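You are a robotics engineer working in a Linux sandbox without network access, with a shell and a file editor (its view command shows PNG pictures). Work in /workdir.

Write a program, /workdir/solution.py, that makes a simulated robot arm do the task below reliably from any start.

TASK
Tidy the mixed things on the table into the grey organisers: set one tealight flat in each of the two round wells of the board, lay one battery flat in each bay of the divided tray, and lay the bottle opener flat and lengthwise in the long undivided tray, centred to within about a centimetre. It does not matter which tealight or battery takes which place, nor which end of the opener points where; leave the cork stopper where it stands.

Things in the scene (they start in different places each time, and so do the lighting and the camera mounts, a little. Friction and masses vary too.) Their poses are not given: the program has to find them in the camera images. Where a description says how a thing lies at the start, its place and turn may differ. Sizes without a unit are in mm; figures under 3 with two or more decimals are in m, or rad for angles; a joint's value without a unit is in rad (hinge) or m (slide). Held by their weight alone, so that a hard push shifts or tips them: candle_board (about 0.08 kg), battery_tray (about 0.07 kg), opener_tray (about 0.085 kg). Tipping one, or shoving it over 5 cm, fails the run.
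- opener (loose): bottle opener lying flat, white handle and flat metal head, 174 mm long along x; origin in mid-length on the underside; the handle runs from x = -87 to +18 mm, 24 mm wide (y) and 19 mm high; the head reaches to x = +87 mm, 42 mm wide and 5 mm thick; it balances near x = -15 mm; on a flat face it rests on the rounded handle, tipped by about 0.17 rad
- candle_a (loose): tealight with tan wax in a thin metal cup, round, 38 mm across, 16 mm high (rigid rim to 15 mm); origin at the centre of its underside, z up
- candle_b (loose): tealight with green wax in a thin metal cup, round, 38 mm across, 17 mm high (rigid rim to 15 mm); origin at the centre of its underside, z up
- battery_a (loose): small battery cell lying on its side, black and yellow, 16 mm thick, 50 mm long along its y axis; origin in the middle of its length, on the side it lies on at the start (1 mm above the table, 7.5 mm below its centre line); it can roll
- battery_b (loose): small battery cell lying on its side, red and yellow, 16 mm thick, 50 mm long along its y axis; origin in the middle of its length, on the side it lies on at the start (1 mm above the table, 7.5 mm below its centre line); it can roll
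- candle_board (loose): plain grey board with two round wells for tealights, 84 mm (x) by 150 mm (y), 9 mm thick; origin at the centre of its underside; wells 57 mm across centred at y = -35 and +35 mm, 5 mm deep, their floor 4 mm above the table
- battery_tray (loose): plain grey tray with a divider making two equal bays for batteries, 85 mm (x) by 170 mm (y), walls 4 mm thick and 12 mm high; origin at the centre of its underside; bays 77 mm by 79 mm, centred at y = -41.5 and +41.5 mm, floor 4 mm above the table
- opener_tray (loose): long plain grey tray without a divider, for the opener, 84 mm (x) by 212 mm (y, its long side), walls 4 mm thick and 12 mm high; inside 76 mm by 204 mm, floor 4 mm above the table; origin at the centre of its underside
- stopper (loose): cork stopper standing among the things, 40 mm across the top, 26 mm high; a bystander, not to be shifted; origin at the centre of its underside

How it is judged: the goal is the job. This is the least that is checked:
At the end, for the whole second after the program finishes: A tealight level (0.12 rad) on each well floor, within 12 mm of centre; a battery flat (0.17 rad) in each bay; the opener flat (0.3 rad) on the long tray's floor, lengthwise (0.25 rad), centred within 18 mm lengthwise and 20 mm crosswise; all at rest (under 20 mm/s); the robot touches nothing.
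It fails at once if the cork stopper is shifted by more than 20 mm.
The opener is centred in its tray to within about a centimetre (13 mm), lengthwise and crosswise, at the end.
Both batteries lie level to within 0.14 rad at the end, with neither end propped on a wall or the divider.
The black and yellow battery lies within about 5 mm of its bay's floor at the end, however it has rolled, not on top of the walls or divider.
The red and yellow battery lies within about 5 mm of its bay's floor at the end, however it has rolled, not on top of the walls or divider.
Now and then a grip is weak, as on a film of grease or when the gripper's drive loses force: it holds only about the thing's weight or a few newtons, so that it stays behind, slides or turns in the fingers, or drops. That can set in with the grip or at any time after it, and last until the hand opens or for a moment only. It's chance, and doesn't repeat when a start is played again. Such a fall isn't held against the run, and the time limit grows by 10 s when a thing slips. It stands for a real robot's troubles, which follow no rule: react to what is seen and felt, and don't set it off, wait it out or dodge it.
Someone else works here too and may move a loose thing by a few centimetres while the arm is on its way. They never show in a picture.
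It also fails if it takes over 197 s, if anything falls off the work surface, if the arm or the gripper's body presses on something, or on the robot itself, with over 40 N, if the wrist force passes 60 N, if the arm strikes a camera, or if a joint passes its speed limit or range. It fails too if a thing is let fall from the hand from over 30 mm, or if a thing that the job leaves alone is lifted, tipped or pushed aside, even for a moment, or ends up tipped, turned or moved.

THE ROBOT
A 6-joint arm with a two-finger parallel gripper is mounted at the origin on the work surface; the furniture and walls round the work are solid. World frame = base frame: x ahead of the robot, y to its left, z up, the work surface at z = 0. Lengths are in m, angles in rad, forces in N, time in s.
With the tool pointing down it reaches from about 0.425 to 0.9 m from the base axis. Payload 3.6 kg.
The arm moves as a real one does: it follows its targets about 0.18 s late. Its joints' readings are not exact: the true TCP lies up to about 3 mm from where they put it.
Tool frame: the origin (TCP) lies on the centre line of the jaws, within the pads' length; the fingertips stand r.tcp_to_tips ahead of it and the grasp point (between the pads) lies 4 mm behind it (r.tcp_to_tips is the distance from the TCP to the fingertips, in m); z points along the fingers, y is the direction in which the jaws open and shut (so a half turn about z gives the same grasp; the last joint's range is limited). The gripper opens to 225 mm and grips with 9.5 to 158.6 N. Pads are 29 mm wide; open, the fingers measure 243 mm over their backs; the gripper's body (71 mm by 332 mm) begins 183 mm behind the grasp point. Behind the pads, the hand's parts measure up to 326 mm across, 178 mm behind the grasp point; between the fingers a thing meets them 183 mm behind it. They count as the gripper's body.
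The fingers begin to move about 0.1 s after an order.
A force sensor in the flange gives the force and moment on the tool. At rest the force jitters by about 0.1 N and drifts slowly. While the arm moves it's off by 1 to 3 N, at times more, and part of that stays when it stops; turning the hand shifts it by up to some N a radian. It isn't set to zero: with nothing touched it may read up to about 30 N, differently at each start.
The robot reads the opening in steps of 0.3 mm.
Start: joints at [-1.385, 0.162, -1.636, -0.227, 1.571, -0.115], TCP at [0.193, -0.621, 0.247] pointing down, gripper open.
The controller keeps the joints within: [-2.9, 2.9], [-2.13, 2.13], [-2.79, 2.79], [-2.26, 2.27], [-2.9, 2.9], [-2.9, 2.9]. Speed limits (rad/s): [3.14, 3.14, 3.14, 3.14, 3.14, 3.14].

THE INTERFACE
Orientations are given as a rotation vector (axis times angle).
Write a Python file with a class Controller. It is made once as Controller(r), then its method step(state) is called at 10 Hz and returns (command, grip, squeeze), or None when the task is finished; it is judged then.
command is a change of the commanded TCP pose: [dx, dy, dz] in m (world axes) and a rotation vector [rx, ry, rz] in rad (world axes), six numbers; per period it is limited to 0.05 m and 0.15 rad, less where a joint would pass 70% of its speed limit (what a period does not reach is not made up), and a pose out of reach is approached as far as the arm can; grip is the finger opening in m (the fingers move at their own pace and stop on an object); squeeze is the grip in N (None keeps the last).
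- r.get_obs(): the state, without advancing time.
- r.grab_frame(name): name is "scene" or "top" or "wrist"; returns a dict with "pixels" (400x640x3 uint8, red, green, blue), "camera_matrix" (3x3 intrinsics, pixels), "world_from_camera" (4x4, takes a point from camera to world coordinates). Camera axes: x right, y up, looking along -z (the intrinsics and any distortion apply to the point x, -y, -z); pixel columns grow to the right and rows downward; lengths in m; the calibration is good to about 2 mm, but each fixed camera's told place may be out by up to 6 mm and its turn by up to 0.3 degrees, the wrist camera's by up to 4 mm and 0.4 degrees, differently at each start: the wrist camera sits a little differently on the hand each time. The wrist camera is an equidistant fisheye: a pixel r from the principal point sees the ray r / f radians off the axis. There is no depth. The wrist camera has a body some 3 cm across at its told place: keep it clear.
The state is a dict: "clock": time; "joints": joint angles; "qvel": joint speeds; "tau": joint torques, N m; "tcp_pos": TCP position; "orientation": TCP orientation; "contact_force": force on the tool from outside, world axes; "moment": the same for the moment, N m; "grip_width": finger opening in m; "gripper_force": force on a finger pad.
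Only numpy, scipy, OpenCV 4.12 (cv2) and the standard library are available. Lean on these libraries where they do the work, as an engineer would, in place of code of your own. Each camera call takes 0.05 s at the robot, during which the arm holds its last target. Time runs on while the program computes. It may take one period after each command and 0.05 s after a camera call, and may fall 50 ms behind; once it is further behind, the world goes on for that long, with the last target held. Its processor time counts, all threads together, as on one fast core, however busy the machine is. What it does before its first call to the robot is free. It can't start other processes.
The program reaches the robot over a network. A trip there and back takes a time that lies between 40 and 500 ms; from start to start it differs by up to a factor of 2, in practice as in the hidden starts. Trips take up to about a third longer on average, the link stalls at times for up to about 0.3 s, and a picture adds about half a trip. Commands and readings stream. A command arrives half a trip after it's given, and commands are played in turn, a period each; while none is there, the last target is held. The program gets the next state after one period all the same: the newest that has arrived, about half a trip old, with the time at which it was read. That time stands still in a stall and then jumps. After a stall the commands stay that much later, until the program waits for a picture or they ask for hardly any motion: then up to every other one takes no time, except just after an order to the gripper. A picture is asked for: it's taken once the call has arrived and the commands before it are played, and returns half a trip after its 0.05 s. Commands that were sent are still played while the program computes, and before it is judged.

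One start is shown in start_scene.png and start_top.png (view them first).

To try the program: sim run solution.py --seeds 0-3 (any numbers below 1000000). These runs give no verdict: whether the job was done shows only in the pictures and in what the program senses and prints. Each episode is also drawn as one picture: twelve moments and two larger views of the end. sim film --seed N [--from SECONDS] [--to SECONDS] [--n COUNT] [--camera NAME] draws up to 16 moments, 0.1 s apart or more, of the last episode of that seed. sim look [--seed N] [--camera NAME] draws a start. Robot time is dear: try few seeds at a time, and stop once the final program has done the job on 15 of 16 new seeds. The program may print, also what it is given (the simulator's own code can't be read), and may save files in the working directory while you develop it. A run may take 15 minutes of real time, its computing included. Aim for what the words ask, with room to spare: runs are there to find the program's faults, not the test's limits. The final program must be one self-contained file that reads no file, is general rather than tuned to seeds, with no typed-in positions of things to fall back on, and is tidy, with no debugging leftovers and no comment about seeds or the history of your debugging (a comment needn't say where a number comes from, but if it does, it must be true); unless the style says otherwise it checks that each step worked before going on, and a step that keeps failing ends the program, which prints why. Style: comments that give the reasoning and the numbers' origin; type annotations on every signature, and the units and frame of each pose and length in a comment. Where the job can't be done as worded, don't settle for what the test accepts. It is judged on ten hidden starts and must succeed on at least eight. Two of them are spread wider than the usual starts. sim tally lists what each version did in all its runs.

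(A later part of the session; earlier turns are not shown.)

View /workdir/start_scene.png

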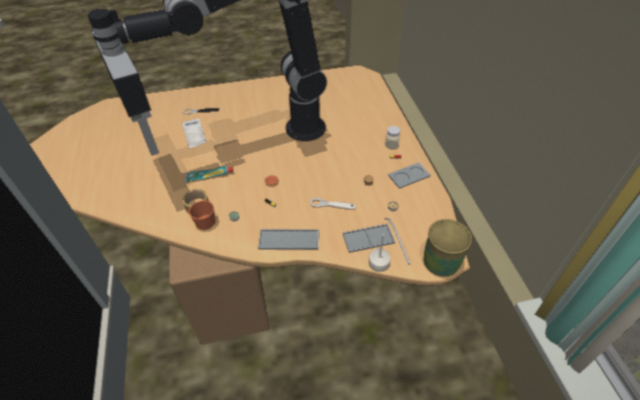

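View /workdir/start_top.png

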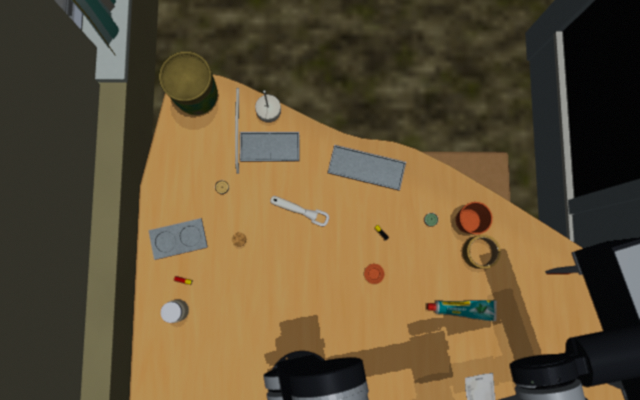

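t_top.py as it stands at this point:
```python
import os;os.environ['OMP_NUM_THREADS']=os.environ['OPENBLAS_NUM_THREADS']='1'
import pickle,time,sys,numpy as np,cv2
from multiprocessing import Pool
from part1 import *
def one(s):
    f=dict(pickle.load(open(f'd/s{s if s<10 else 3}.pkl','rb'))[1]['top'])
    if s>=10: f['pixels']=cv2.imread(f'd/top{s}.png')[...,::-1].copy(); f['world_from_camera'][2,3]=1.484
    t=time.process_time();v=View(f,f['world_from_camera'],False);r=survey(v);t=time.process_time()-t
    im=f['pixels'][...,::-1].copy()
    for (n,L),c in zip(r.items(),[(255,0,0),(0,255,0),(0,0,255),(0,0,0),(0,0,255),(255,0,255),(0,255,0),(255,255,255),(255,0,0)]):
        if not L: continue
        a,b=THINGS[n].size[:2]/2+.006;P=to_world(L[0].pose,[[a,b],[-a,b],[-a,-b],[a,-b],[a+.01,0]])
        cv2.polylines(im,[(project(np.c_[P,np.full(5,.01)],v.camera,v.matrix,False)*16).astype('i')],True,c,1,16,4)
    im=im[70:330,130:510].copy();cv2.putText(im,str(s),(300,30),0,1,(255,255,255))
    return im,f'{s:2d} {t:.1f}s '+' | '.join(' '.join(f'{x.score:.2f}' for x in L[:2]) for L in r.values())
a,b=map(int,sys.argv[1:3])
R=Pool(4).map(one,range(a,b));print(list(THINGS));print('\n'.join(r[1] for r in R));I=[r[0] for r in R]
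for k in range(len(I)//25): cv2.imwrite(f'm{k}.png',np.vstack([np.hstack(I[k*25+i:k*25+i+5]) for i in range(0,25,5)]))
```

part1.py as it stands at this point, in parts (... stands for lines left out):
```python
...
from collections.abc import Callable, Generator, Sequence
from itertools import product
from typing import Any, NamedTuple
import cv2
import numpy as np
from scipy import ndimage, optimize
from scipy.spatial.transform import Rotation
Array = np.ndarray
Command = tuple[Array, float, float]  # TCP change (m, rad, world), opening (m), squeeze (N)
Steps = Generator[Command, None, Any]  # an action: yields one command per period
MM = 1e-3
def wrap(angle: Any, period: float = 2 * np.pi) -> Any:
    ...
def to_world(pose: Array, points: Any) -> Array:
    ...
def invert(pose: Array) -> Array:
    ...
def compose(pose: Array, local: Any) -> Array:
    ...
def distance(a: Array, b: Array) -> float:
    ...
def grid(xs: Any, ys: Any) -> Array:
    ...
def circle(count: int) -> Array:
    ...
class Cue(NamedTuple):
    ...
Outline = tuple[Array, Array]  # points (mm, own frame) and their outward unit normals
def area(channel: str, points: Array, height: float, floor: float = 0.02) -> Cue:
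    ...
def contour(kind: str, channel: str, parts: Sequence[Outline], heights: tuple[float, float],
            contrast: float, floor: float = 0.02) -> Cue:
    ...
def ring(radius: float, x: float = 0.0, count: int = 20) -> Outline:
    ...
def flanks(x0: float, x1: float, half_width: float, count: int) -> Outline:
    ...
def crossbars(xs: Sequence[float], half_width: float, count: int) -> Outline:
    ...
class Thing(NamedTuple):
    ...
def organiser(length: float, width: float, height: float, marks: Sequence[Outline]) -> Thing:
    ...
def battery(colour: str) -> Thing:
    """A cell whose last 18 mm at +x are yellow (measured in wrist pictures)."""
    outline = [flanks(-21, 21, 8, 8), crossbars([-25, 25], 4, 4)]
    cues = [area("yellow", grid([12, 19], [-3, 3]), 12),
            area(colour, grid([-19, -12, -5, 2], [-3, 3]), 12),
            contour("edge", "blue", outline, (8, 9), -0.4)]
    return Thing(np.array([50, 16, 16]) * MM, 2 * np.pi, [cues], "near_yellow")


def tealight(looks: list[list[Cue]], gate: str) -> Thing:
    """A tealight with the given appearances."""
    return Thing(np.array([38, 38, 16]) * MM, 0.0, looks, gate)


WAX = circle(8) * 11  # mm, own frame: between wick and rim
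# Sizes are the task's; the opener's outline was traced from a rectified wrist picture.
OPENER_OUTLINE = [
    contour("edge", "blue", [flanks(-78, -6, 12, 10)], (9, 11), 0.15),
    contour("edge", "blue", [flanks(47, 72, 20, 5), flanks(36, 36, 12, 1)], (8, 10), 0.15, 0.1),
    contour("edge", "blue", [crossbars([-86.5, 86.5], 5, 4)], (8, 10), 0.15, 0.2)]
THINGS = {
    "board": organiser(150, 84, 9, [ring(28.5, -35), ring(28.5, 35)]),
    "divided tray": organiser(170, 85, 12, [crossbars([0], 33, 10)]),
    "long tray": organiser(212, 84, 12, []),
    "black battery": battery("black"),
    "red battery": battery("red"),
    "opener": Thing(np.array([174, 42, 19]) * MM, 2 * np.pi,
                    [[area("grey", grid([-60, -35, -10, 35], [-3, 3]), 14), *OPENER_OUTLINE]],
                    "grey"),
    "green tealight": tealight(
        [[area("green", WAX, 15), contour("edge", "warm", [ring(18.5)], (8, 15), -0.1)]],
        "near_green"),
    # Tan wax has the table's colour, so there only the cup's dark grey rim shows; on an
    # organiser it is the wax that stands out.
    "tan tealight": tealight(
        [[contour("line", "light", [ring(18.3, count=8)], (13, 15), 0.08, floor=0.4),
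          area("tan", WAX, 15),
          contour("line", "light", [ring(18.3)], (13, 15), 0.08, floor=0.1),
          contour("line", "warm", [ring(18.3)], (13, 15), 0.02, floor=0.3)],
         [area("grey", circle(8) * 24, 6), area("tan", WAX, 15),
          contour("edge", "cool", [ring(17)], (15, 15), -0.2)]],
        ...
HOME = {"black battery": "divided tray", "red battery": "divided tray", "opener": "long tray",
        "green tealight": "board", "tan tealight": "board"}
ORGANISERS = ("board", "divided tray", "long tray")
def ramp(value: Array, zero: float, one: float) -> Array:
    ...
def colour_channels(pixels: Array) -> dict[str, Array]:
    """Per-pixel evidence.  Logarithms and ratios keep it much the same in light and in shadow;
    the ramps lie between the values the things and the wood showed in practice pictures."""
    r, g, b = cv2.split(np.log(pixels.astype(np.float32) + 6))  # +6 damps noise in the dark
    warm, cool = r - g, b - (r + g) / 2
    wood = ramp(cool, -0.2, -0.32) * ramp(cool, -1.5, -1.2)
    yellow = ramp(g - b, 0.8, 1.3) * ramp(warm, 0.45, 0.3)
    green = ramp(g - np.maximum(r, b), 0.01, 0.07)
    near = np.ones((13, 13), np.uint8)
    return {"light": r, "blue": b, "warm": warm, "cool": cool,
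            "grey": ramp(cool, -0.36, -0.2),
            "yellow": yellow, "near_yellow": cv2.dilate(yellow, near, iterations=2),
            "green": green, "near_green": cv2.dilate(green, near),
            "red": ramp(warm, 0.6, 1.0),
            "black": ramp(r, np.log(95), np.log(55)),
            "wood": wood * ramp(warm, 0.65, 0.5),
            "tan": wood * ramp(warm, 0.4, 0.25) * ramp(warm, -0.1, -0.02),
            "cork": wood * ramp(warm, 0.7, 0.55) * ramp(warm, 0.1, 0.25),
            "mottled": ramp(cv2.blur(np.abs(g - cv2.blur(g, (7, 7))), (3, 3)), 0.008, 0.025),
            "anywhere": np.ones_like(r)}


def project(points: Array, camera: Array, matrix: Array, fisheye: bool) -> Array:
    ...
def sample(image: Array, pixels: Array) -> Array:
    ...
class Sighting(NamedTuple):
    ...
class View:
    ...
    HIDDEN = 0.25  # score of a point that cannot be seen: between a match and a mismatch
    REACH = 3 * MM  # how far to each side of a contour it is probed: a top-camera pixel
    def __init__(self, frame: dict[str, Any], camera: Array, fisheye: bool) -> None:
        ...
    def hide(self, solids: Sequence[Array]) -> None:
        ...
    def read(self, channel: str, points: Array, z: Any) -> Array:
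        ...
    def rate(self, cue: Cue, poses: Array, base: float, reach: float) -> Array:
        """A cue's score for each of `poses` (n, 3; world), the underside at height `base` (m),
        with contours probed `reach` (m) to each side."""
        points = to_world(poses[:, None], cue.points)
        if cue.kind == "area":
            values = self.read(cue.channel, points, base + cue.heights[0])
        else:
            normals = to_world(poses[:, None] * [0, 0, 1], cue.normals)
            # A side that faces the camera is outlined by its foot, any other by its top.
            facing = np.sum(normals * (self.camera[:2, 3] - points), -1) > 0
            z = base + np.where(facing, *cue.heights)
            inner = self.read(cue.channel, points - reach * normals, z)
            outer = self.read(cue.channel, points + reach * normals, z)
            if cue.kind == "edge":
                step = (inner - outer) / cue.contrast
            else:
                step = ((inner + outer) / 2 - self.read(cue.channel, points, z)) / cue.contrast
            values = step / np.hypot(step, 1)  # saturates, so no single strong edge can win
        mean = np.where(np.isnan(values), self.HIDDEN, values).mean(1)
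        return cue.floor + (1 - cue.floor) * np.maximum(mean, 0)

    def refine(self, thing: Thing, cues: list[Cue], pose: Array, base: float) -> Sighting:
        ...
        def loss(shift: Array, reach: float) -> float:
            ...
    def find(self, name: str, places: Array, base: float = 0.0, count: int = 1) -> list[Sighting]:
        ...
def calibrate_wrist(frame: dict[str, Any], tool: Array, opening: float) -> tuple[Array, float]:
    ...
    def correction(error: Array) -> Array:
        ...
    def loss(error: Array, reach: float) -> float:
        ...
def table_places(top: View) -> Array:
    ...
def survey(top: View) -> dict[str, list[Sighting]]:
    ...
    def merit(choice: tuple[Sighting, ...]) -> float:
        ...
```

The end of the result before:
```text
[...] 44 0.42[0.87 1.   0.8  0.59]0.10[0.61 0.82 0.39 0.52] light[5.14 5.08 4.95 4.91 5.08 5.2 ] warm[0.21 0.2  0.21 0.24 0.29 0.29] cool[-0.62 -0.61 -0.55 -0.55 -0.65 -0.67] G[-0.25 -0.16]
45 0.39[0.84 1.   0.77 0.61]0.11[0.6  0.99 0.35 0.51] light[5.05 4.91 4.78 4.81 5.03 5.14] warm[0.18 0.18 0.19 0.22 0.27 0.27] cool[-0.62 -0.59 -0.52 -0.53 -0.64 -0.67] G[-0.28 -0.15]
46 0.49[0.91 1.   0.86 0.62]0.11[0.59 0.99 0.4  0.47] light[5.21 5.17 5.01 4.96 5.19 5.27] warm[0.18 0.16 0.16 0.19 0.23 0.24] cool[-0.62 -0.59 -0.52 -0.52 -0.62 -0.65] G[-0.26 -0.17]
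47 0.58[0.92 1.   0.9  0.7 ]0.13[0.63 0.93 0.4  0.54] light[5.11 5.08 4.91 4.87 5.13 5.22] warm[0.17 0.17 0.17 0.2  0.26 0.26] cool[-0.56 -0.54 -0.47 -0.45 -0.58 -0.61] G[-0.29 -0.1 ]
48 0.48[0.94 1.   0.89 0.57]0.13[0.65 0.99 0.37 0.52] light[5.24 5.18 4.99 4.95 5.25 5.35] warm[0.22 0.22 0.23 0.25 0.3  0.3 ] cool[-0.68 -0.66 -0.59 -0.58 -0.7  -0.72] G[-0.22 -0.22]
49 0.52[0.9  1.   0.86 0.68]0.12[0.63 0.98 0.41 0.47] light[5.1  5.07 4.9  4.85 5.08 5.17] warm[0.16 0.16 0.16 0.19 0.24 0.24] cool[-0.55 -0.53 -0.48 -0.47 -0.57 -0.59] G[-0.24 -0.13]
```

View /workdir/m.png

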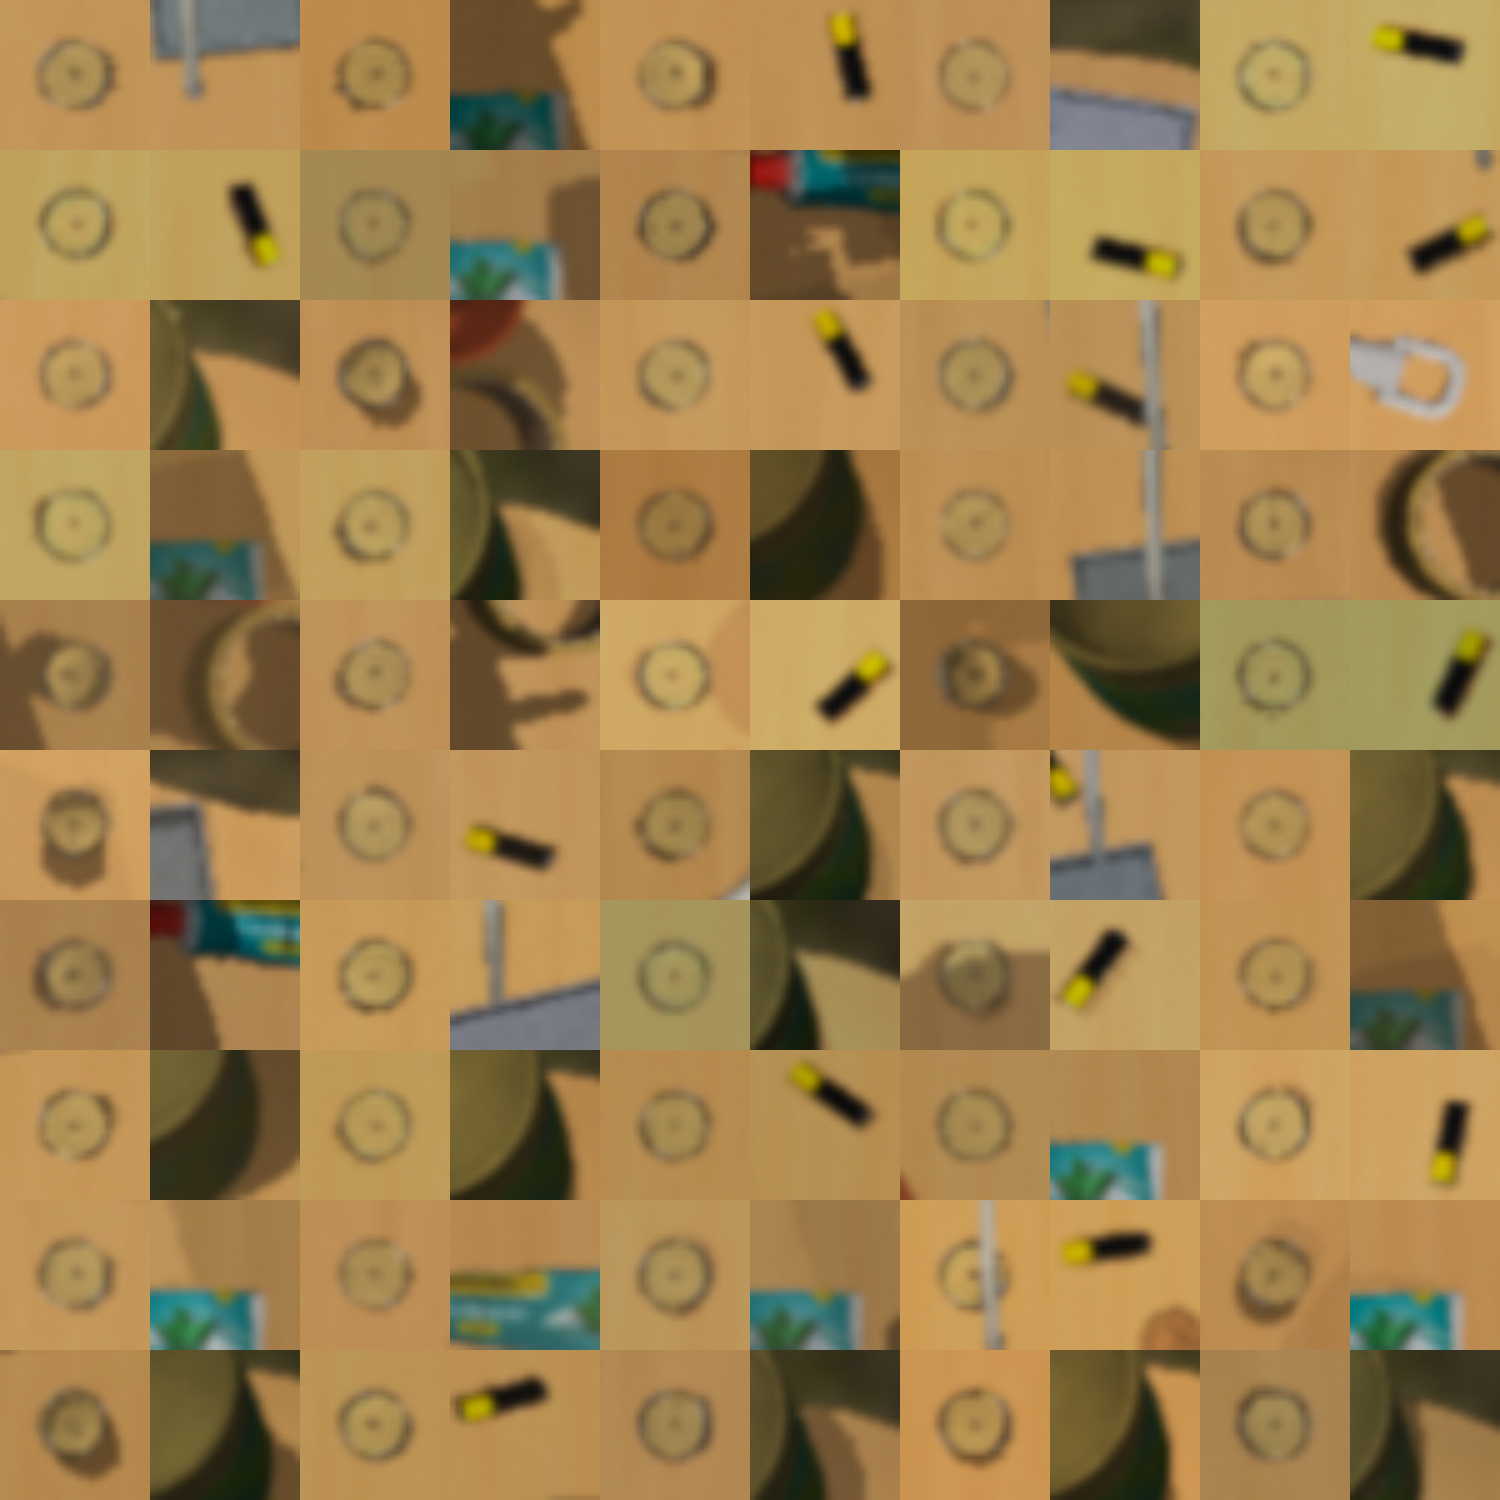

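```bash
cd /workdir; python3 - <<'E'
s=open('part1.py').read()
def rep(a,b):
    global s
    assert a in s,a
    s=s.replace(a,b)
rep('''                step = ((inner + outer) / 2 - self.read(cue.channel, points, z)) / cue.contrast''',
'''                # Weighting the darker side keeps a plain edge from passing for a line.
                sides = 0.75 * np.minimum(inner, outer) + 0.25 * np.maximum(inner, outer)
                step = (sides - self.read(cue.channel, points, z)) / cue.contrast''')
rep('''        [[contour("line", "light", [ring(18.3, count=8)], (13, 15), 0.08, floor=0.4),
          area("tan", WAX, 15),
          contour("line", "light", [ring(18.3)], (13, 15), 0.08, floor=0.1),
          contour("line", "warm", [ring(18.3)], (13, 15), 0.02, floor=0.3)],
         [area("grey", circle(8) * 24, 6), area("tan", WAX, 15),
          contour("edge", "cool", [ring(17)], (15, 15), -0.2)]],''',
'''        [[contour("line", "light", [ring(18.3, count=9)], (13, 15), 0.06, floor=0.3),
          area("tan", WAX, 15),
          contour("line", "light", [ring(18.3, count=24)], (13, 15), 0.05),
          contour("edge", "warm", [ring(20)], (13, 15), -0.02, floor=0.6)],
         [area("grey", circle(8) * 23, 6), area("tan", circle(8) * 14, 15),
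          area("grey", circle(16) * 30, 8), area("tan", WAX / 2, 15),
          contour("edge", "cool", [ring(17)], (15, 15), -0.2)]],''')
rep('''OPENER_OUTLINE = [
''','''OPENER_CUES = [
    contour("edge", "blue", [flanks(-60, -10, 12, 2)], (9, 11), 0.15, floor=0.6),
    area("grey", grid([-60, -35, -10, 35], [-3, 3]), 14),
''')
rep('''2 * np.pi,
                    [[area("grey", grid([-60, -35, -10, 35], [-3, 3]), 14), *OPENER_OUTLINE]],
                    "grey"),''','''2 * np.pi, [OPENER_CUES], "grey"),''')
rep("0.01, 0.07)\n","0.01, 0.07) * ramp(warm, -0.7, -0.5) * ramp(cool, -0.6, -0.4)\n")
open('part1.py','w').write(s)
E
python3 t_top.py 0 50
cat > part2.py <<'E'


# ---------------------------------------------------------------- planning

# Where things belong (m, the organiser's own frame), from the task's description.
SLOTS = {"board": np.array([[-35, 0], [35, 0]]) * MM,
         "divided tray": np.array([[-41.5, 0], [41.5, 0]]) * MM,
         "long tray": np.zeros((1, 2))}
FLOOR = 4 * MM  # height of all three organisers' floors above the table
WELL_RADIUS = 28.5 * MM
HALF_BAY = {"divided tray": np.array([39.5, 38.5]) * MM, "long tray": np.array([102, 38]) * MM}
PAD_WIDTH = 29 * MM
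FINGER_THICKNESS = 9 * MM  # half of 243 mm over the backs less 225 mm between the pads
# Pressed on the table the arm gave some 55 N per mm, too stiff to feel its way over a slow link.
# So the fingertips keep clear of all that is under them by more than the arm's 3 mm error.
TIP_CLEARANCE = 4 * MM
# The last joint turns +-2.9 rad from about the hand's bearing; this leaves it a margin.
MAX_TWIST = 2.2


class Grip(NamedTuple):
    """Where and how the jaws shut on a thing, or let go of it."""
    hand: Array  # pose of the hand frame; m, rad, world
    tips: float  # height of the fingertips; m, world
    width: float  # m, the thing between the pads
    opening: float  # m, the jaws when they are off the thing


def finger_prints(width: float, opening: float, margin: float) -> Array:
    """Points (m, hand frame) that the fingers sweep between `opening` and `width`, and `margin`
    round them (all m); spaced closely enough to catch a 4 mm wall."""
    x, y = PAD_WIDTH / 2 + margin, opening / 2 + FINGER_THICKNESS + margin
    ys = np.linspace(width / 2 + MM, y, 10)
    return grid(np.linspace(-x, x, 14), np.r_[ys, -ys])


class Scene:
    """What is believed about the table, and the choice of grips and routes from it."""

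    def __init__(self, top: View) -> None:
        self.top = top
        self.poses: dict[str, Array] = {}  # m, rad, world

    def height(self, points: Array, names: Sequence[str]) -> Array:
        """Height (m) of the things `names`, or else the table, at points (n, 2; m, world)."""
        heights = np.zeros(len(points))
        for name in names:
            if name not in self.poses or distance(self.poses[name], points[0]) > 0.3:
                continue
            local, size = to_world(invert(self.poses[name]), points), THINGS[name].size
            inside = np.all(np.abs(local) < size[:2] / 2, 1)
            if name in ORGANISERS:
                offsets = np.abs(local) - SLOTS[name][-1]
                hollow = (np.hypot(*offsets.T) < WELL_RADIUS if name == "board"
                          else np.all(np.abs(offsets) < HALF_BAY[name], 1))
                top = np.where(hollow, FLOOR, size[2])
            else:
                top = self.base(name) + size[2]
                if name == "opener":  # the handle is narrower than the head
                    inside &= (local[:, 0] > 30 * MM) | (np.abs(local[:, 1]) < 12 * MM)
                elif not THINGS[name].period:
                    berth = 4 * MM if name == "stopper" else 0.0  # it must not be touched
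                    inside = np.hypot(*local.T) < size[0] / 2 + berth
            heights = np.maximum(heights, inside * top)
        return heights

    def base(self, name: str) -> float:
        """The lowest (m, world) that a thing's underside can be, given what it lies on."""
        outline = to_world(self.poses[name], circle(8) * THINGS[name].size[:2] * 0.45)
        return float(self.height(outline, ORGANISERS).min())

    def slot_of(self, name: str) -> int | None:
        """The slot in which a thing lies as it should, if any."""
        home = HOME[name]
        if name not in self.poses:
            return None
        local = compose(invert(self.poses[home]), self.poses[name])
        for index, slot in enumerate(SLOTS[home]):
            if home == "board":  # the cup meets the well's wall at 9.5 mm
                good = distance(local, slot) < 8 * MM
            elif home == "divided tray":  # both ends inside the walls, so neither is propped
                ends = to_world(local, [[-25 * MM, 0], [25 * MM, 0]])
                good = np.all(np.abs(ends - slot) < HALF_BAY[home] - MM)
            else:  # well inside the centimetre that is asked for
                good = distance(local, slot) < 8 * MM and abs(wrap(local[2], np.pi)) < 0.12
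            if good:
                return index
        return None

    def free_slots(self, name: str) -> list[int]:
        """The slots for a thing that its fellow does not fill."""
        taken = [self.slot_of(other) for other in HOME
                 if other != name and HOME[other] == HOME[name]]
        return [index for index in range(len(SLOTS[HOME[name]])) if index not in taken]

    def is_tidy(self, name: str) -> bool:
        """Whether a thing lies as it should, in a slot of its own."""
        return self.slot_of(name) in self.free_slots(name)

    def assess(self, name: str, grip: Grip, yaw: float) -> tuple[float, Grip]:
        """Raise `grip` until its fingers clear all else, and give its cost for a hand now at
        `yaw` (rad, world).  Costs are weighed against mm of raising."""
        bearing = np.arctan2(grip.hand[1], grip.hand[0])
        twist = wrap(grip.hand[2] - bearing)
        hand = np.r_[grip.hand[:2], bearing + twist]
        others = [other for other in self.poses if other != name]
        swept = to_world(hand, finger_prints(grip.width, grip.opening, 2.5 * MM))
        roomy = to_world(hand, finger_prints(grip.width, grip.opening, 12 * MM))
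        tips = max(grip.tips, self.height(swept, others).max() + TIP_CLEARANCE)
        crowding = np.mean(self.height(roomy, others) + TIP_CLEARANCE > tips + 0.1 * MM)
        # The unlisted clutter has no model; it shows as anything that is not bare wood.
        clutter = np.mean(self.top.read("wood", roomy, 0.01) < 0.5)
        cost = ((tips - grip.tips) / MM + 4 * crowding + 2 * clutter
                + 0.1 * (abs(twist) + abs(hand[2] - yaw)) + 1e3 * (abs(twist) > MAX_TWIST))
        return cost, grip._replace(hand=hand, tips=tips)

    def plan_pick(self, name: str, yaw: float) -> Grip:
        """The best grasp of a thing where it lies, for a hand now at `yaw` (rad, world)."""
        # Holds: x (mm) and yaw of the hand in the own frame, the width there (mm), a cost.
        if name == "opener":  # on the handle, best at the balance point so that it hangs level
            holds = [(x, 0.0, 24, abs(x + 15) / 10) for x in (-15, -35, -55)]
        elif HOME[name] == "board":
            holds = [(0, turn, 38, 0.0) for turn in np.arange(12) * np.pi / 12]
        else:  # across the cell, or by its ends if it has rolled against something
            holds = [(0, 0.0, 16, 0.0), (0, np.pi / 2, 50, 2.0)]
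        # A tealight is held higher, as the fingertips will have to stay above its well.
        tips = self.base(name) + TIP_CLEARANCE + (1.5 * MM if HOME[name] == "board" else 0.0)
        options = []
        # In a tight spot the pads may slide along the thing, or open less wide (mm).
        for (x, turn, width, cost), flip, slide, gap in product(
                holds, (0, np.pi), (0, -10, 10), (9, 4)):
            hand = compose(compose(self.poses[name], [x * MM, 0, turn + flip]), [slide * MM, 0, 0])
            price, grip = self.assess(
                name, Grip(hand, tips, width * MM, (width + 2 * gap) * MM), yaw)
            options.append((price + cost + abs(slide) / 7 + (9 - gap) / 4, grip))
        return min(options, key=lambda option: option[0])[1]

    def plan_place(self, name: str, hold: Grip, yaw: float) -> Grip:
        """The best release of a thing into a free slot, for a hand now at `yaw` (rad, world).
        `hold` gives the hand's pose and the fingertips' height in the thing's own frame."""
        home = HOME[name]
        turns = {"board": 24, "divided tray": 4, "long tray": 2}[home]  # ways it may lie
        others = [other for other in self.poses if other != name and other != home]
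        outline = grid(np.linspace(-0.6, 0.6, 15), np.linspace(-0.6, 0.6, 7))
        tips = FLOOR + hold.tips + 1.5 * MM  # let go just above the floor, never pressed on it
        options = []
        for slot, turn in product(self.free_slots(name), range(turns)):
            pose = compose(self.poses[home], [*SLOTS[home][slot], 2 * np.pi * turn / turns])
            # 7 mm a side: the TCP was seen to sway 4 mm as the joints reverse to rise.
            cost, grip = self.assess(
                name, Grip(compose(pose, hold.hand), tips, hold.width, hold.width + 14 * MM), yaw)
            blocked = self.height(to_world(pose, outline * THINGS[name].size[:2]), others).max()
            options.append((cost + blocked / MM, grip))
        return min(options, key=lambda option: option[0])[1]

    def route(self, start: Array, goal: Array) -> Array:
        """The sideways bow (x, y; m, world) for a way between two points (m, world).  It keeps
        within the arm's reach, and keeps a thing that might drop away from the stopper."""
        along = np.linspace(0, 1, 21)[:, None]
        line = start[:2] + along * (goal[:2] - start[:2])
        outward = line[10] / np.linalg.norm(line[10])

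        def intrusion(way: Array, centre: Array, radius: float) -> float:
            """How much (m) the way cuts into a circle (m, world), beyond what its ends do."""
            gaps = np.hypot(*(way - centre[:2]).T)
            return max(0.0, min(radius, gaps[0], gaps[-1]) - gaps.min())

        def cost(bow: float) -> float:
            way = line + bow * np.sin(np.pi * along) * outward
            return (bow + 10 * intrusion(way, np.zeros(2), 0.425)
                    + 3 * intrusion(way, self.poses.get("stopper", np.zeros(2)), 0.09))

        return min(np.linspace(0, 0.3 * distance(start, goal), 16), key=cost) * outward


# ---------------------------------------------------------------- motion

PERIOD = 0.1  # s
TRAVEL_HEIGHT = 0.1  # m, empty fingertips: above the 70 to 87 mm cups and jar beside the work
CARRY_HEIGHT = 0.036  # m, a carried thing's underside: over the 26 mm stopper, yet a short fall
SQUEEZE = 15.0  # N: ample for things this light, yet they slide before the wrist is overloaded


class Setback(Exception):
    """A step did not work; it may be tried again."""


class Slipped(Setback):
    """The jaws closed further on a held thing."""


class Bumped(Setback):
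    """The hand met resistance on its way down."""


class Arm:
    """Smooth, watched motions of the downward-pointing hand."""

    def __init__(self, state: dict[str, Any], tcp_to_tips: float) -> None:
        self.state, self.tcp_to_tips = state, tcp_to_tips
        self.opening = state["grip_width"]  # m, as ordered
        self.held_width = 0.0  # m, the jaws on a held thing; 0 with an empty hand
        self.adopt_reading()

    def adopt_reading(self) -> None:
        """Take the pose of the resting arm as its target, which cannot be read back."""
        self.target = self.reading()
        self.rotation = Rotation.from_rotvec(self.state["orientation"])

    def tool(self) -> Array:
        """The TCP's 4x4 pose as read; m, world."""
        pose = np.eye(4)
        pose[:3, :3] = Rotation.from_rotvec(self.state["orientation"]).as_matrix()
        pose[:3, 3] = self.state["tcp_pos"]
        return pose

    def reading(self) -> Array:
        """The hand's x, y, yaw and fingertip height as read; m, rad, world."""
        tool = self.tool()
        return np.r_[tool[:2, 3], np.arctan2(tool[1, 0], tool[0, 0]), tool[2, 3] - self.tcp_to_tips]

    def tick(self, target: Array, watch: Callable[[], None] | None = None) -> Steps:
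        """Order `target` (as in `reading`) for one period, then check the new state."""
        rotation = Rotation.from_euler("xz", [np.pi, target[2]])
        change = np.r_[(target - self.target)[[0, 1, 3]],
                       (rotation * self.rotation.inv()).as_rotvec()]
        self.target, self.rotation = target, rotation
        yield change, self.opening, SQUEEZE
        if self.state["grip_width"] < self.held_width - 1.5 * MM:
            raise Slipped("it slipped in the fingers")
        if watch:
            watch()

    def wait(self, done: Callable[[], bool], watch: Callable[[], None] | None = None) -> Steps:
        """Hold still until `done`; False after 3 s, which outlasts the lag, link and stalls."""
        for _ in range(round(3 / PERIOD)):
            yield from self.tick(self.target, watch)
            if done():
                return True
        return False

    def move(self, hand: Array, tips: float, speed: float, bow: Any = (0.0, 0.0),
             watch: Callable[[], None] | None = None) -> Steps:
        """Ease the target to the pose `hand` and height `tips` (m, rad, world) with a peak
        `speed` (m/s), bowed at mid-way by `bow` (x, y; m, world)."""
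        start, change = self.target, np.r_[hand, tips] - self.target
        length = np.hypot(np.linalg.norm(change[[0, 1, 3]]), 2 * np.linalg.norm(bow))
        # The cubic ease peaks at 1.5 times its mean speed; also keep to 1.1 rad/s and 0.8 m/s2.
        duration = max(1.5 * length / speed, 1.5 * abs(change[2]) / 1.1, np.sqrt(6 * length / 0.8))
        for time in np.linspace(0, 1, 1 + int(np.ceil(duration / PERIOD)))[1:]:
            part = time * time * (3 - 2 * time)
            yield from self.tick(
                start + part * change + np.sin(np.pi * part) * np.r_[bow, 0, 0], watch)

    def settle(self, watch: Callable[[], None] | None = None) -> Steps:
        """Wait until the arm is within 1.5 mm and 0.01 rad of its target."""
        def arrived() -> bool:
            error = self.reading() - self.target
            return np.linalg.norm(error[[0, 1, 3]]) < 1.5 * MM and abs(wrap(error[2])) < 0.01

        if not (yield from self.wait(arrived, watch)):
            self.adopt_reading()
            raise Setback("the arm did not reach its target")

    def rise(self, tips: float) -> Steps:
        """Go straight up until the fingertips are at least at height `tips` (m, world)."""
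        if tips > self.target[3]:
            yield from self.move(self.target[:3], tips, 0.08 if self.held_width else 0.15)

    def descend(self, hand: Array, tips: float) -> Steps:
        """Sink gently to the pose `hand` and height `tips` (m, rad, world)."""
        unloaded = self.state["contact_force"].copy()

        def watch() -> None:
            # The sensor is off by 1 to 3 N in motion, at times more.
            if np.linalg.norm(self.state["contact_force"] - unloaded) > 10:
                raise Bumped("the hand met something on its way down")

        yield from self.move(hand, tips, 0.05, watch=watch)
        yield from self.settle(watch)

    def release(self, opening: float) -> Steps:
        """Set the empty or letting-go jaws to `opening` (m)."""
        self.opening, self.held_width = opening, 0.0
        if not (yield from self.wait(lambda: abs(self.state["grip_width"] - opening) < 1.5 * MM)):
            raise Setback("the jaws did not open")

    def clasp(self) -> Steps:
        """Shut the jaws; returns whether they stopped on something."""
        self.opening, self.held_width = 0.0, 0.0
        first = last_change = self.state

        def stopped() -> bool:
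            nonlocal last_change
            if abs(self.state["grip_width"] - last_change["grip_width"]) > 0.5 * MM:
                last_change = self.state
            # Until the jaws have moved at all, the order may still be on its way.
            patience = 1.2 if last_change is first else 0.2
            return self.state["clock"] - last_change["clock"] > patience

        yield from self.wait(stopped)
        if self.state["grip_width"] > 3 * MM:  # the thinnest part of any thing measures 5 mm
            self.held_width = self.state["grip_width"]
            self.opening = self.held_width - 2.5 * MM
        return self.held_width > 0


# ---------------------------------------------------------------- the task

SEEN = 0.3  # the least score of a wrist-camera fit that is trusted
MAX_TRIES = 5  # per thing
TIME_LIMIT = 197.0  # s
TRY_TIME = 22.0  # s, about what one thing takes from fetching to checking


def box(xs: Sequence[float], ys: Sequence[float], zs: Sequence[float]) -> Array:
    """All points (n, 3) with the given coordinates."""
    return np.array(list(product(xs, ys, zs)))


def around(centre: Array, radius: float) -> Array:
    """Points 4 mm apart (n, 2) within `radius` of `centre`; m, world."""
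    steps = np.arange(-radius, radius, 4 * MM)
    offsets = grid(steps, steps)
    return centre[:2] + offsets[np.hypot(*offsets.T) < radius]


class Controller:
    """Runs the job as a generator that gives one command per period."""

    def __init__(self, r: Any) -> None:
        self.robot = r
        self.arm = Arm(r.get_obs(), r.tcp_to_tips)
        # The arm hides nothing from the top camera at its start; drawn in to 0.5 m from the
        # base on that bearing it also passes the cabinet widely (x, y, yaw, tips; m, rad, world).
        self.parking = self.arm.reading()
        self.parking[:2] *= 0.5 / np.linalg.norm(self.parking[:2])
        self.mount_error = np.eye(4)  # true wrist camera in the told one's frame; m
        self.leads: dict[str, list[Sighting]] = {}  # other places where a thing might be
        self.job = self.run()

    def step(self, state: dict[str, Any]) -> Command | None:
        """The next command, or None when the job is over."""
        self.arm.state = state
        return next(self.job, None)

    def say(self, text: str) -> None:
        """Report progress."""
        print(f"{self.arm.state['clock']:5.1f} s  {text}")

    # ------------------------------------------------------------ looking

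    def look_from_top(self) -> None:
        """Find everything afresh; the arm must be out of the way."""
        frame = self.robot.grab_frame("top")
        self.scene = Scene(View(frame, frame["world_from_camera"], fisheye=False))
        self.leads = survey(self.scene.top)
        for name, sightings in self.leads.items():
            while sightings and name not in self.scene.poses:
                self.accept(name, sightings.pop(0).pose)

    def accept(self, name: str, pose: Array) -> None:
        """Believe that a thing is at `pose` (world), unless it is a tealight taken for cork."""
        tealights = [self.scene.poses[other] for other in self.scene.poses
                     if HOME.get(other) == "board"]
        if name != "stopper" or all(distance(pose, other) > 0.025 for other in tealights):
            self.scene.poses[name] = pose

    def look_from_wrist(self, load: Sequence[Array] = ()) -> View:
        """A picture from the resting hand, with the hand and its `load` (corner points of
        convex solids; m, world) blanked out."""
        frame = self.robot.grab_frame("wrist")
        view = View(frame, frame["world_from_camera"] @ self.mount_error, fisheye=True)
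        # The hand as pictured (m, tool frame): fingers that thicken upward, and the body in
        # short pieces because the fisheye bends its edge.
        y = self.arm.state["grip_width"] / 2
        finger = np.vstack([box([-0.015, 0.015], [y - 0.002, y + 0.01], [0.008]),
                            box([-0.017, 0.017], [y - 0.002, y + 0.028], [-0.18])])
        body = [box([-0.036, 0.038], [edge, edge + 0.04], [-0.18, -0.26])
                for edge in np.arange(-0.18, 0.18, 0.04)]
        tool = self.arm.tool()
        view.hide([*load, *(part @ tool[:3, :3].T + tool[:3, 3]
                            for part in [finger, finger * [1, -1, 1], *body])])
        return view

    def update(self, view: View, name: str, radius: float = 0.07) -> bool:
        """Measure a thing anew within `radius` (m) of where it was; returns whether it is there.
        The default covers the top camera's error and a shift of a few centimetres."""
        base = 0.0 if name in ORGANISERS else self.scene.base(name)
        found = view.find(name, around(self.scene.poses[name], radius), base)
        if not found or found[0].score < SEEN:
            return False
        self.accept(name, found[0].pose)
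        return True

    def update_neighbours(self, view: View, place: Array, known: Sequence[str]) -> None:
        """Measure what may be within the fingers' reach of `place` (m, world), bar `known`."""
        for name, pose in list(self.scene.poses.items()):
            if name not in known and distance(pose, place) < THINGS[name].size[0] / 2 + 0.09:
                self.update(view, name)

    # ------------------------------------------------------------ handling

    def go(self, hand: Array, tips: float) -> Steps:
        """Travel to the pose `hand` and fingertip height `tips` (m, rad, world) and stop there."""
        # A thing is carried slowly, so that it would not roll far if it dropped.
        speed = 0.2 if self.arm.held_width else 0.45
        yield from self.arm.rise(tips)
        yield from self.arm.move(hand, tips, speed, self.scene.route(self.arm.target, hand))
        yield from self.arm.settle()

    def inspect(self, name: str) -> Steps:
        """Find a thing and its neighbours with the wrist camera, trying each lead in turn."""
        first = [self.scene.poses[name]] if name in self.scene.poses else []
        for pose in first + [lead.pose for lead in self.leads.pop(name, [])[:2]]:
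            self.scene.poses[name] = pose
            hand = self.scene.plan_pick(name, self.arm.target[2]).hand
            # Stand back (m, hand frame) so the fingers hide nothing; failing that, aside.
            for offset in ([-0.02, 0, 0], [-0.02, -0.07, 0]):
                yield from self.go(compose(hand, offset), TRAVEL_HEIGHT)
                view = self.look_from_wrist()
                if self.update(view, name) or self.update(view, name, 0.22):
                    self.update_neighbours(view, self.scene.poses[name], [name])
                    return
        yield from self.overview()
        raise Setback("it is not where it was expected")

    def pick(self, name: str) -> Steps:
        """Grasp a thing; returns the grip, in the thing's own frame."""
        arm, scene = self.arm, self.scene
        for _ in range(4):  # until a last look, from just above, agrees with the plan
            grip = scene.plan_pick(name, arm.target[2])
            local = compose(invert(scene.poses[name]), grip.hand)
            arm.opening = grip.opening
            if distance(arm.target, grip.hand) > 0.05:
                yield from self.go(grip.hand, TRAVEL_HEIGHT)
            yield from self.go(grip.hand, CARRY_HEIGHT + grip.tips)
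            yield from arm.release(grip.opening)
            view = self.look_from_wrist()
            if not self.update(view, name):
                raise Setback("it is not under the hand")
            hand = compose(scene.poses[name], local)
            turn = wrap(hand[2] - grip.hand[2])
            if distance(hand, grip.hand) < 3 * MM and abs(turn) < 0.1:
                break
            self.update_neighbours(view, hand, [name])
        else:
            raise Setback("it does not lie still")
        yield from arm.descend(np.r_[hand[:2], grip.hand[2] + turn], grip.tips)
        if not (yield from arm.clasp()) or abs(arm.held_width - grip.width) > 6 * MM:
            yield from arm.release(grip.opening)
            raise Setback("the jaws did not shut on it squarely")
        return Grip(local, grip.tips - scene.base(name), arm.held_width, grip.opening)

    def load(self, name: str, hold: Grip) -> list[Array]:
        """Corner points (m, world) of convex solids that cover the thing in the hand."""
        size = THINGS[name].size
        if name == "opener":  # handle and head with 2 mm to spare; m, own frame
            outlines = [grid([-0.089, 0.04], [-0.014, 0.014]), grid([0.04, 0.089], [-0.023, 0.023])]
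        else:
            shape = grid([-1, 1], [-1, 1]) if THINGS[name].period else circle(12)
            outlines = [shape * (size[:2] / 2 + 2 * MM)]
        pose = compose(self.arm.target[:3], invert(hold.hand))
        base = self.arm.target[3] - hold.tips
        return [np.array([[*point, z] for point in to_world(pose, outline)
                          for z in (base, base + size[2])]) for outline in outlines]

    def deliver(self, name: str, hold: Grip) -> Steps:
        """Carry the held thing to its organiser and lower it into a free slot."""
        arm, scene, home = self.arm, self.scene, HOME[name]
        height = CARRY_HEIGHT + hold.tips
        yield from arm.rise(height)
        yield from arm.settle()  # a thing that stays behind is noticed before the hand leaves
        for back in (0.035, 0.07):  # m: stand back so the load hides little of the organiser
            grip = scene.plan_place(name, hold, arm.target[2])
            yield from self.go(compose(grip.hand, [-back, 0, 0]), height)
            view = self.look_from_wrist(self.load(name, hold))
            if self.update(view, home):
                break
        else:
            raise Setback(f"the {home} is not where it was expected")
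        self.update_neighbours(view, grip.hand, [name, home])
        grip = scene.plan_place(name, hold, arm.target[2])
        yield from self.go(grip.hand, height)
        yield from arm.descend(grip.hand, grip.tips)

    def put_away(self, name: str) -> Steps:
        """One try at getting a thing into its slot; it ends with an empty hand."""
        arm = self.arm
        yield from self.inspect(name)
        if self.scene.is_tidy(name):
            return
        hold = yield from self.pick(name)
        origin = arm.target
        try:
            yield from self.deliver(name, hold)
        except Setback as trouble:
            self.say(f"{name}: {trouble}")
            yield from self.unload(name, hold, origin)
        else:
            self.scene.poses[name] = compose(arm.target[:3], invert(hold.hand))
        yield from arm.release(hold.width + 14 * MM)
        yield from arm.rise(TRAVEL_HEIGHT)
        yield from arm.settle()
        view = self.look_from_wrist()
        if not (self.update(view, name) or self.update(view, name, 0.25)):
            del self.scene.poses[name]
            raise Setback("it is not to be seen after letting go")
        self.update_neighbours(view, self.scene.poses[name], [name])
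        if not self.scene.is_tidy(name):
            raise Setback("it is not in its place yet")

    def unload(self, name: str, hold: Grip, origin: Array) -> Steps:
        """After trouble on the way, make it safe to open the jaws, and note where the thing is.
        `origin` is the arm's target at the grasp (x, y, yaw, tips; m, rad, world)."""
        arm = self.arm
        while True:
            here = arm.reading()
            self.scene.poses[name] = compose(here[:3], invert(hold.hand))
            arm.held_width = 0.0
            # Take back the part of a descent that the lagging arm has yet to make.
            yield from arm.tick(np.r_[arm.target[:3], max(arm.target[3], here[3] + MM)])
            if arm.target[3] - hold.tips < 0.022 or not (yield from arm.clasp()):
                return  # low enough to let go, or the thing is gone already
            try:  # still held, but perhaps askew: put it back, to be grasped afresh
                yield from self.go(origin[:3], CARRY_HEIGHT + hold.tips)
                yield from arm.descend(origin[:3], origin[3] + 4 * MM)
            except (Slipped, Bumped) as trouble:
                self.say(f"{name}: {trouble}")

    def overview(self) -> Steps:
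        """Clear the top camera's view and find everything afresh."""
        yield from self.arm.rise(TRAVEL_HEIGHT)
        yield from self.arm.move(self.parking[:3], self.parking[3], 0.45,
                                 self.scene.route(self.arm.target, self.parking))
        yield from self.arm.settle()
        self.look_from_top()

    def run(self) -> Steps:
        """The whole job: tidy each thing, then confirm from above that all are still tidy."""
        self.look_from_top()
        error, score = calibrate_wrist(self.robot.grab_frame("wrist"), self.arm.tool(),
                                       self.arm.opening)
        if score > SEEN:  # otherwise the told mount, good to about 5 mm, has to do
            self.mount_error = error
        self.arm.opening = 0.056
        tries = dict.fromkeys(HOME, 0)
        confirmed = True
        while True:
            if any(name not in self.scene.poses for name in ORGANISERS):
                return self.say("giving up: an organiser cannot be found")
            untidy = [name for name in HOME if not self.scene.is_tidy(name)]
            late = self.arm.state["clock"] > TIME_LIMIT - TRY_TIME
            if not untidy and (confirmed or late):
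                return self.say("done: all five things are in their places")
            if late:
                return self.say(f"giving up: no time is left for {', '.join(untidy)}")
            if not untidy:
                yield from self.overview()
                confirmed = True
                continue
            name = untidy[0]
            if tries[name] == MAX_TRIES:
                return self.say(f"giving up: {MAX_TRIES} tries at the {name} have failed")
            tries[name] += 1
            confirmed = False
            try:
                yield from self.put_away(name)
                self.say(f"{name}: in place")
            except Setback as trouble:
                self.say(f"{name}: {trouble}")
E
cat > dbg.py <<'E'

# ---- development harness only (never part of solution.py)
import pickle as _pk
np.set_printoptions(precision=1,suppress=True,linewidth=200)
_C=Controller
class _R:
    def __init__(s,r): s.r=r; s.tcp_to_tips=r.tcp_to_tips; s.F=[]
    def get_obs(s): return s.r.get_obs()
    def grab_frame(s,n):
        f=s.r.grab_frame(n); s.F.append(dict(cam=n,f=f,st=s.c.arm.state,fits=[],load=[])); return f
_find=View.find
class Controller(_C):
    def __init__(s,r):
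        R=_R(r); R.c=s; super().__init__(R); s.log=[]
        def find(v,name,places,base=0.,count=1):
            o=_find(v,name,places,base,count); R.F[-1]['fits'].append((name,places.mean(0),base,[(x.pose,x.score) for x in o])); return o
        View.find=find
    def look_from_wrist(s,load=()):
        v=super().look_from_wrist(load); s.robot.F[-1]['load']=load; return v
    def rel(s,n):
        if n not in s.scene.poses: return 'unseen'
        l=compose(invert(s.scene.poses[HOME[n]]),s.scene.poses[n]); d=l[:2]-SLOTS[HOME[n]]; d=d[np.argmin(np.hypot(*d.T))]
        return f'{d*1e3}'+(f'{wrap(l[2],np.pi/2):+.2f}' if THINGS[n].period else '')
    def say(s,t):
        if t.endswith('in place'): t+=' '+s.rel(t.split(':')[0])
        if t.startswith('done'): t+=' '+' '.join(s.rel(n) for n in HOME)
        super().say(t)
        if 'in place' not in t: s.dump()
    def dump(s):
        k=int(abs(s.robot.F[0]['f']['world_from_camera'][0,3])*1e7)%100000
        if not hasattr(s,'k'): s.k=k; print('log',k)
        _pk.dump((s.log,s.robot.F,s.mount_error),open(f'd/r{k}.pkl','wb'))
    def step(s,st):
        s.log.append((st,s.arm.target.copy(),s.arm.opening,s.arm.held_width))
        return super().step(st)
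E
cat > mk.sh <<'E'
cat part1.py part2.py > solution.py; cat solution.py dbg.py > dev.py
E
sh mk.sh; time sim run dev.py --seeds 0
```

```text
['board', 'divided tray', 'long tray', 'black battery', 'red battery', 'opener', 'green tealight', 'tan tealight', 'stopper']
 0 2.5s 0.67 | 0.69 | 0.88 | 0.89 0.33 | 0.89 0.08 | 0.87 0.32 | 0.97 0.42 | 0.74 0.13 | 0.72 0.06
 1 2.1s 0.65 | 0.76 | 0.88 | 0.93 0.37 | 0.93 0.09 | 0.88 0.29 | 0.97 0.35 | 0.69 0.10 | 0.66 0.11
 2 2.1s 0.68 | 0.81 | 0.87 | 0.91 0.32 | 0.93 0.09 | 0.88 0.26 | 0.97 0.43 | 0.65 0.14 | 0.46 0.21
 3 1.9s 0.71 | 0.65 | 0.86 | 0.90 0.28 | 0.93 0.08 | 0.88 0.37 | 0.85 0.45 | 0.69 0.23 | 0.82 0.11
 4 2.4s 0.68 | 0.69 | 0.87 | 0.90 0.38 | 0.95 0.10 | 0.87 0.34 | 0.71 0.46 | 0.79 0.15 | 0.81 0.16
 5 2.2s 0.68 | 0.78 | 0.85 | 0.91 0.41 | 0.93 0.08 | 0.89 0.33 | 0.95 0.47 | 0.81 0.17 | 0.53 0.31
 6 2.5s 0.64 | 0.76 | 0.83 | 0.90 0.25 | 0.86 0.05 | 0.85 0.33 | 0.95 0.34 | 0.75 0.12 | 0.79 0.20
 7 2.5s 0.73 | 0.53 | 0.89 | 0.93 0.57 | 0.93 0.07 | 0.89 0.15 | 0.98 0.41 | 0.84 0.11 | 0.71 0.12
 8 2.6s 0.70 | 0.74 | 0.87 | 0.90 0.28 | 0.95 0.08 | 0.87 0.34 | 0.95 0.37 | 0.78 0.14 | 0.55 0.20
 9 2.4s 0.67 | 0.55 | 0.87 | 0.92 0.35 | 0.94 0.07 | 0.89 0.38 | 0.97 0.42 | 0.82 0.14 | 0.63 0.17
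10 2.8s 0.61 | 0.52 | 0.85 | 0.85 0.19 | 0.86 0.04 | 0.88 0.27 | 0.96 0.31 | 0.70 0.10 | 0.42 0.16
11 2.3s 0.63 | 0.70 | 0.84 | 0.91 0.33 | 0.92 0.07 | 0.87 0.36 | 0.97 0.44 | 0.70 0.12 | 0.55 0.21
12 2.4s 0.65 | 0.62 | 0.86 | 0.87 0.44 | 0.88 0.08 | 0.88 0.18 | 0.97 0.46 | 0.73 0.13 | 0.65 0.22
13 2.2s 0.65 | 0.65 | 0.86 | 0.84 0.21 | 0.86 0.04 | 0.88 0.28 | 0.96 0.33 | 0.81 0.10 | 0.56 0.16
14 1.9s 0.65 | 0.79 | 0.84 | 0.88 0.23 | 0.93 0.07 | 0.87 0.18 | 0.97 0.41 | 0.77 0.12 | 0.61 0.17
15 2.2s 0.63 | 0.63 | 0.80 | 0.67 0.20 | 0.89 0.04 | 0.85 0.27 | 0.95 0.67 | 0.76 0.11 | 0.67 0.19
16 2.5s 0.66 | 0.52 | 0.84 | 0.90 0.28 | 0.93 0.10 | 0.88 0.27 | 0.96 0.40 | 0.78 0.11 | 0.85 0.30
17 2.4s 0.66 | 0.75 | 0.86 | 0.86 0.33 | 0.88 0.04 | 0.86 0.28 | 0.96 0.43 | 0.80 0.07 | 0.61 0.11
18 1.7s 0.60 | 0.59 | 0.82 | 0.87 0.29 | 0.90 0.06 | 0.89 0.14 | 0.97 0.45 | 0.59 0.11 | 0.81 0.06
19 1.9s 0.63 | 0.74 | 0.83 | 0.86 0.45 | 0.82 0.06 | 0.86 0.23 | 0.96 0.23 | 0.78 0.10 | 0.54 0.08
20 2.7s 0.52 | 0.39 | 0.87 | 0.89 0.30 | 0.87 0.02 | 0.88 0.33 | 0.96 0.56 | 0.67 0.10 | 0.74 0.18
21 2.8s 0.64 | 0.70 | 0.82 | 0.92 0.53 | 0.81 0.09 | 0.85 0.34 | 0.95 0.16 | 0.60 0.11 | 0.67 0.12
22 2.8s 0.65 | 0.75 | 0.83 | 0.90 0.39 | 0.95 0.11 | 0.88 0.29 | 0.96 0.37 | 0.78 0.14 | 0.75 0.16
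23 2.9s 0.61 | 0.49 | 0.86 | 0.87 0.35 | 0.93 0.06 | 0.90 0.32 | 0.97 0.38 | 0.39 0.08 | 0.26 0.26
24 2.4s 0.70 | 0.66 | 0.86 | 0.95 0.36 | 0.93 0.08 | 0.84 0.41 | 0.94 0.49 | 0.66 0.11 | 0.51 0.29
25 2.0s 0.54 | 0.46 | 0.83 | 0.71 0.22 | 0.81 0.05 | 0.85 0.30 | 0.96 0.45 | 0.40 0.06 | 0.60 0.19
26 2.0s 0.61 | 0.68 | 0.83 | 0.85 0.29 | 0.90 0.05 | 0.87 0.28 | 0.97 0.44 | 0.78 0.12 | 0.60 0.20
27 2.3s 0.67 | 0.55 | 0.85 | 0.92 0.47 | 0.92 0.06 | 0.87 0.39 | 0.97 0.44 | 0.74 0.11 | 0.61 0.10
28 2.5s 0.68 | 0.79 | 0.87 | 0.93 0.38 | 0.92 0.06 | 0.89 0.45 | 0.97 0.43 | 0.84 0.13 | 0.53 0.10
29 2.2s 0.69 | 0.65 | 0.88 | 0.88 0.42 | 0.91 0.09 | 0.89 0.27 | 0.97 0.40 | 0.72 0.08 | 0.69 0.08
30 2.2s 0.64 | 0.46 | 0.84 | 0.88 0.31 | 0.90 0.09 | 0.90 0.31 | 0.96 0.35 | 0.78 0.12 | 0.53 0.18
31 2.1s 0.68 | 0.54 | 0.88 | 0.91 0.36 | 0.92 0.08 | 0.89 0.40 | 0.97 0.43 | 0.84 0.12 | 0.56 0.16
32 2.4s 0.70 | 0.76 | 0.86 | 0.92 0.44 | 0.93 0.07 | 0.84 0.25 | 0.96 0.49 | 0.80 0.11 | 0.65 0.33
33 2.3s 0.66 | 0.69 | 0.85 | 0.90 0.34 | 0.94 0.08 | 0.89 0.35 | 0.97 0.49 | 0.67 0.10 | 0.61 0.19
34 2.0s 0.64 | 0.69 | 0.83 | 0.63 0.21 | 0.60 0.05 | 0.86 0.26 | 0.96 0.53 | 0.79 0.10 | 0.59 0.18
35 1.9s 0.64 | 0.75 | 0.82 | 0.74 0.14 | 0.88 0.07 | 0.86 0.18 | 0.96 0.31 | 0.66 0.09 | 0.59 0.17
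36 1.9s 0.65 | 0.68 | 0.85 | 0.83 0.29 | 0.89 0.06 | 0.88 0.35 | 0.96 0.33 | 0.78 0.10 | 0.75 0.20
37 2.1s 0.69 | 0.76 | 0.87 | 0.91 0.37 | 0.94 0.08 | 0.89 0.40 | 0.97 0.45 | 0.78 0.16 | 0.67 0.09
38 2.1s 0.67 | 0.73 | 0.85 | 0.84 0.28 | 0.87 0.07 | 0.87 0.34 | 0.96 0.32 | 0.83 0.11 | 0.68 0.18
39 2.3s 0.63 | 0.72 | 0.85 | 0.88 0.28 | 0.93 0.07 | 0.88 0.33 | 0.97 0.44 | 0.81 0.12 | 0.54 0.17
40 2.0s 0.65 | 0.78 | 0.85 | 0.83 0.29 | 0.91 0.06 | 0.87 0.30 | 0.97 0.39 | 0.73 0.12 | 0.64 0.20
41 2.0s 0.64 | 0.70 | 0.81 | 0.68 0.21 | 0.92 0.06 | 0.85 0.40 | 0.96 0.36 | 0.62 0.08 | 0.68 0.10
42 2.1s 0.65 | 0.48 | 0.85 | 0.80 0.25 | 0.85 0.05 | 0.88 0.28 | 0.95 0.29 | 0.85 0.10 | 0.73 0.18
43 2.3s 0.69 | 0.79 | 0.86 | 0.89 0.36 | 0.94 0.10 | 0.90 0.40 | 0.97 0.36 | 0.35 0.12 | 0.81 0.16
44 2.6s 0.65 | 0.76 | 0.88 | 0.91 0.27 | 0.92 0.08 | 0.88 0.46 | 0.97 0.40 | 0.69 0.07 | 0.46 0.15
45 2.1s 0.65 | 0.78 | 0.87 | 0.90 0.36 | 0.87 0.07 | 0.88 0.36 | 0.97 0.42 | 0.55 0.13 | 0.40 0.15
46 2.3s 0.75 | 0.58 | 0.89 | 0.93 0.34 | 0.94 0.02 | 0.88 0.34 | 0.97 0.44 | 0.85 0.11 | 0.53 0.13
47 2.3s 0.66 | 0.80 | 0.89 | 0.91 0.32 | 0.93 0.07 | 0.88 0.34 | 0.97 0.43 | 0.86 0.09 | 0.70 0.08
48 2.1s 0.63 | 0.65 | 0.85 | 0.90 0.36 | 0.92 0.07 | 0.85 0.33 | 0.96 0.38 | 0.86 0.09 | 0.71 0.18
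49 1.9s 0.67 | 0.76 | 0.86 | 0.84 0.02 | 0.91 0.02 | 0.87 0.13 | 0.97 0.36 | 0.83 0.10 | 0.53 0.15
seed 0: ran (131.49 s, 3.62 s of it while the program computed)
  peaks (forces smoothed over 0.04 s; joint_speed as a share of its limit): {'wrist_N': 2.63, 'joint_speed': 0.38}
  printed:
     18.8 s  black battery: the divided tray is not where it was expected
    log 21671
     29.6 s  black battery: it is not in its place yet
     43.4 s  black battery: the divided tray is not where it was expected
     53.6 s  black battery: it is not in its place yet
     68.8 s  black battery: the divided tray is not where it was expected
     78.8 s  black battery: it is not in its place yet
     94.2 s  black battery: the divided tray is not where it was expected
    104.4 s  black battery: it is not in its place yet
    119.2 s  black battery: the divided tray is not where it was expected
    129.3 s  black battery: it is not in its place yet
    129.3 s  giving up: 5 tries at the black battery have failed
seed 0 drawn, picture: /workdir/pics/film_14_0.png
1 run

real	2m0.464s
user	0m0.031s
sys	0m0.010s
```

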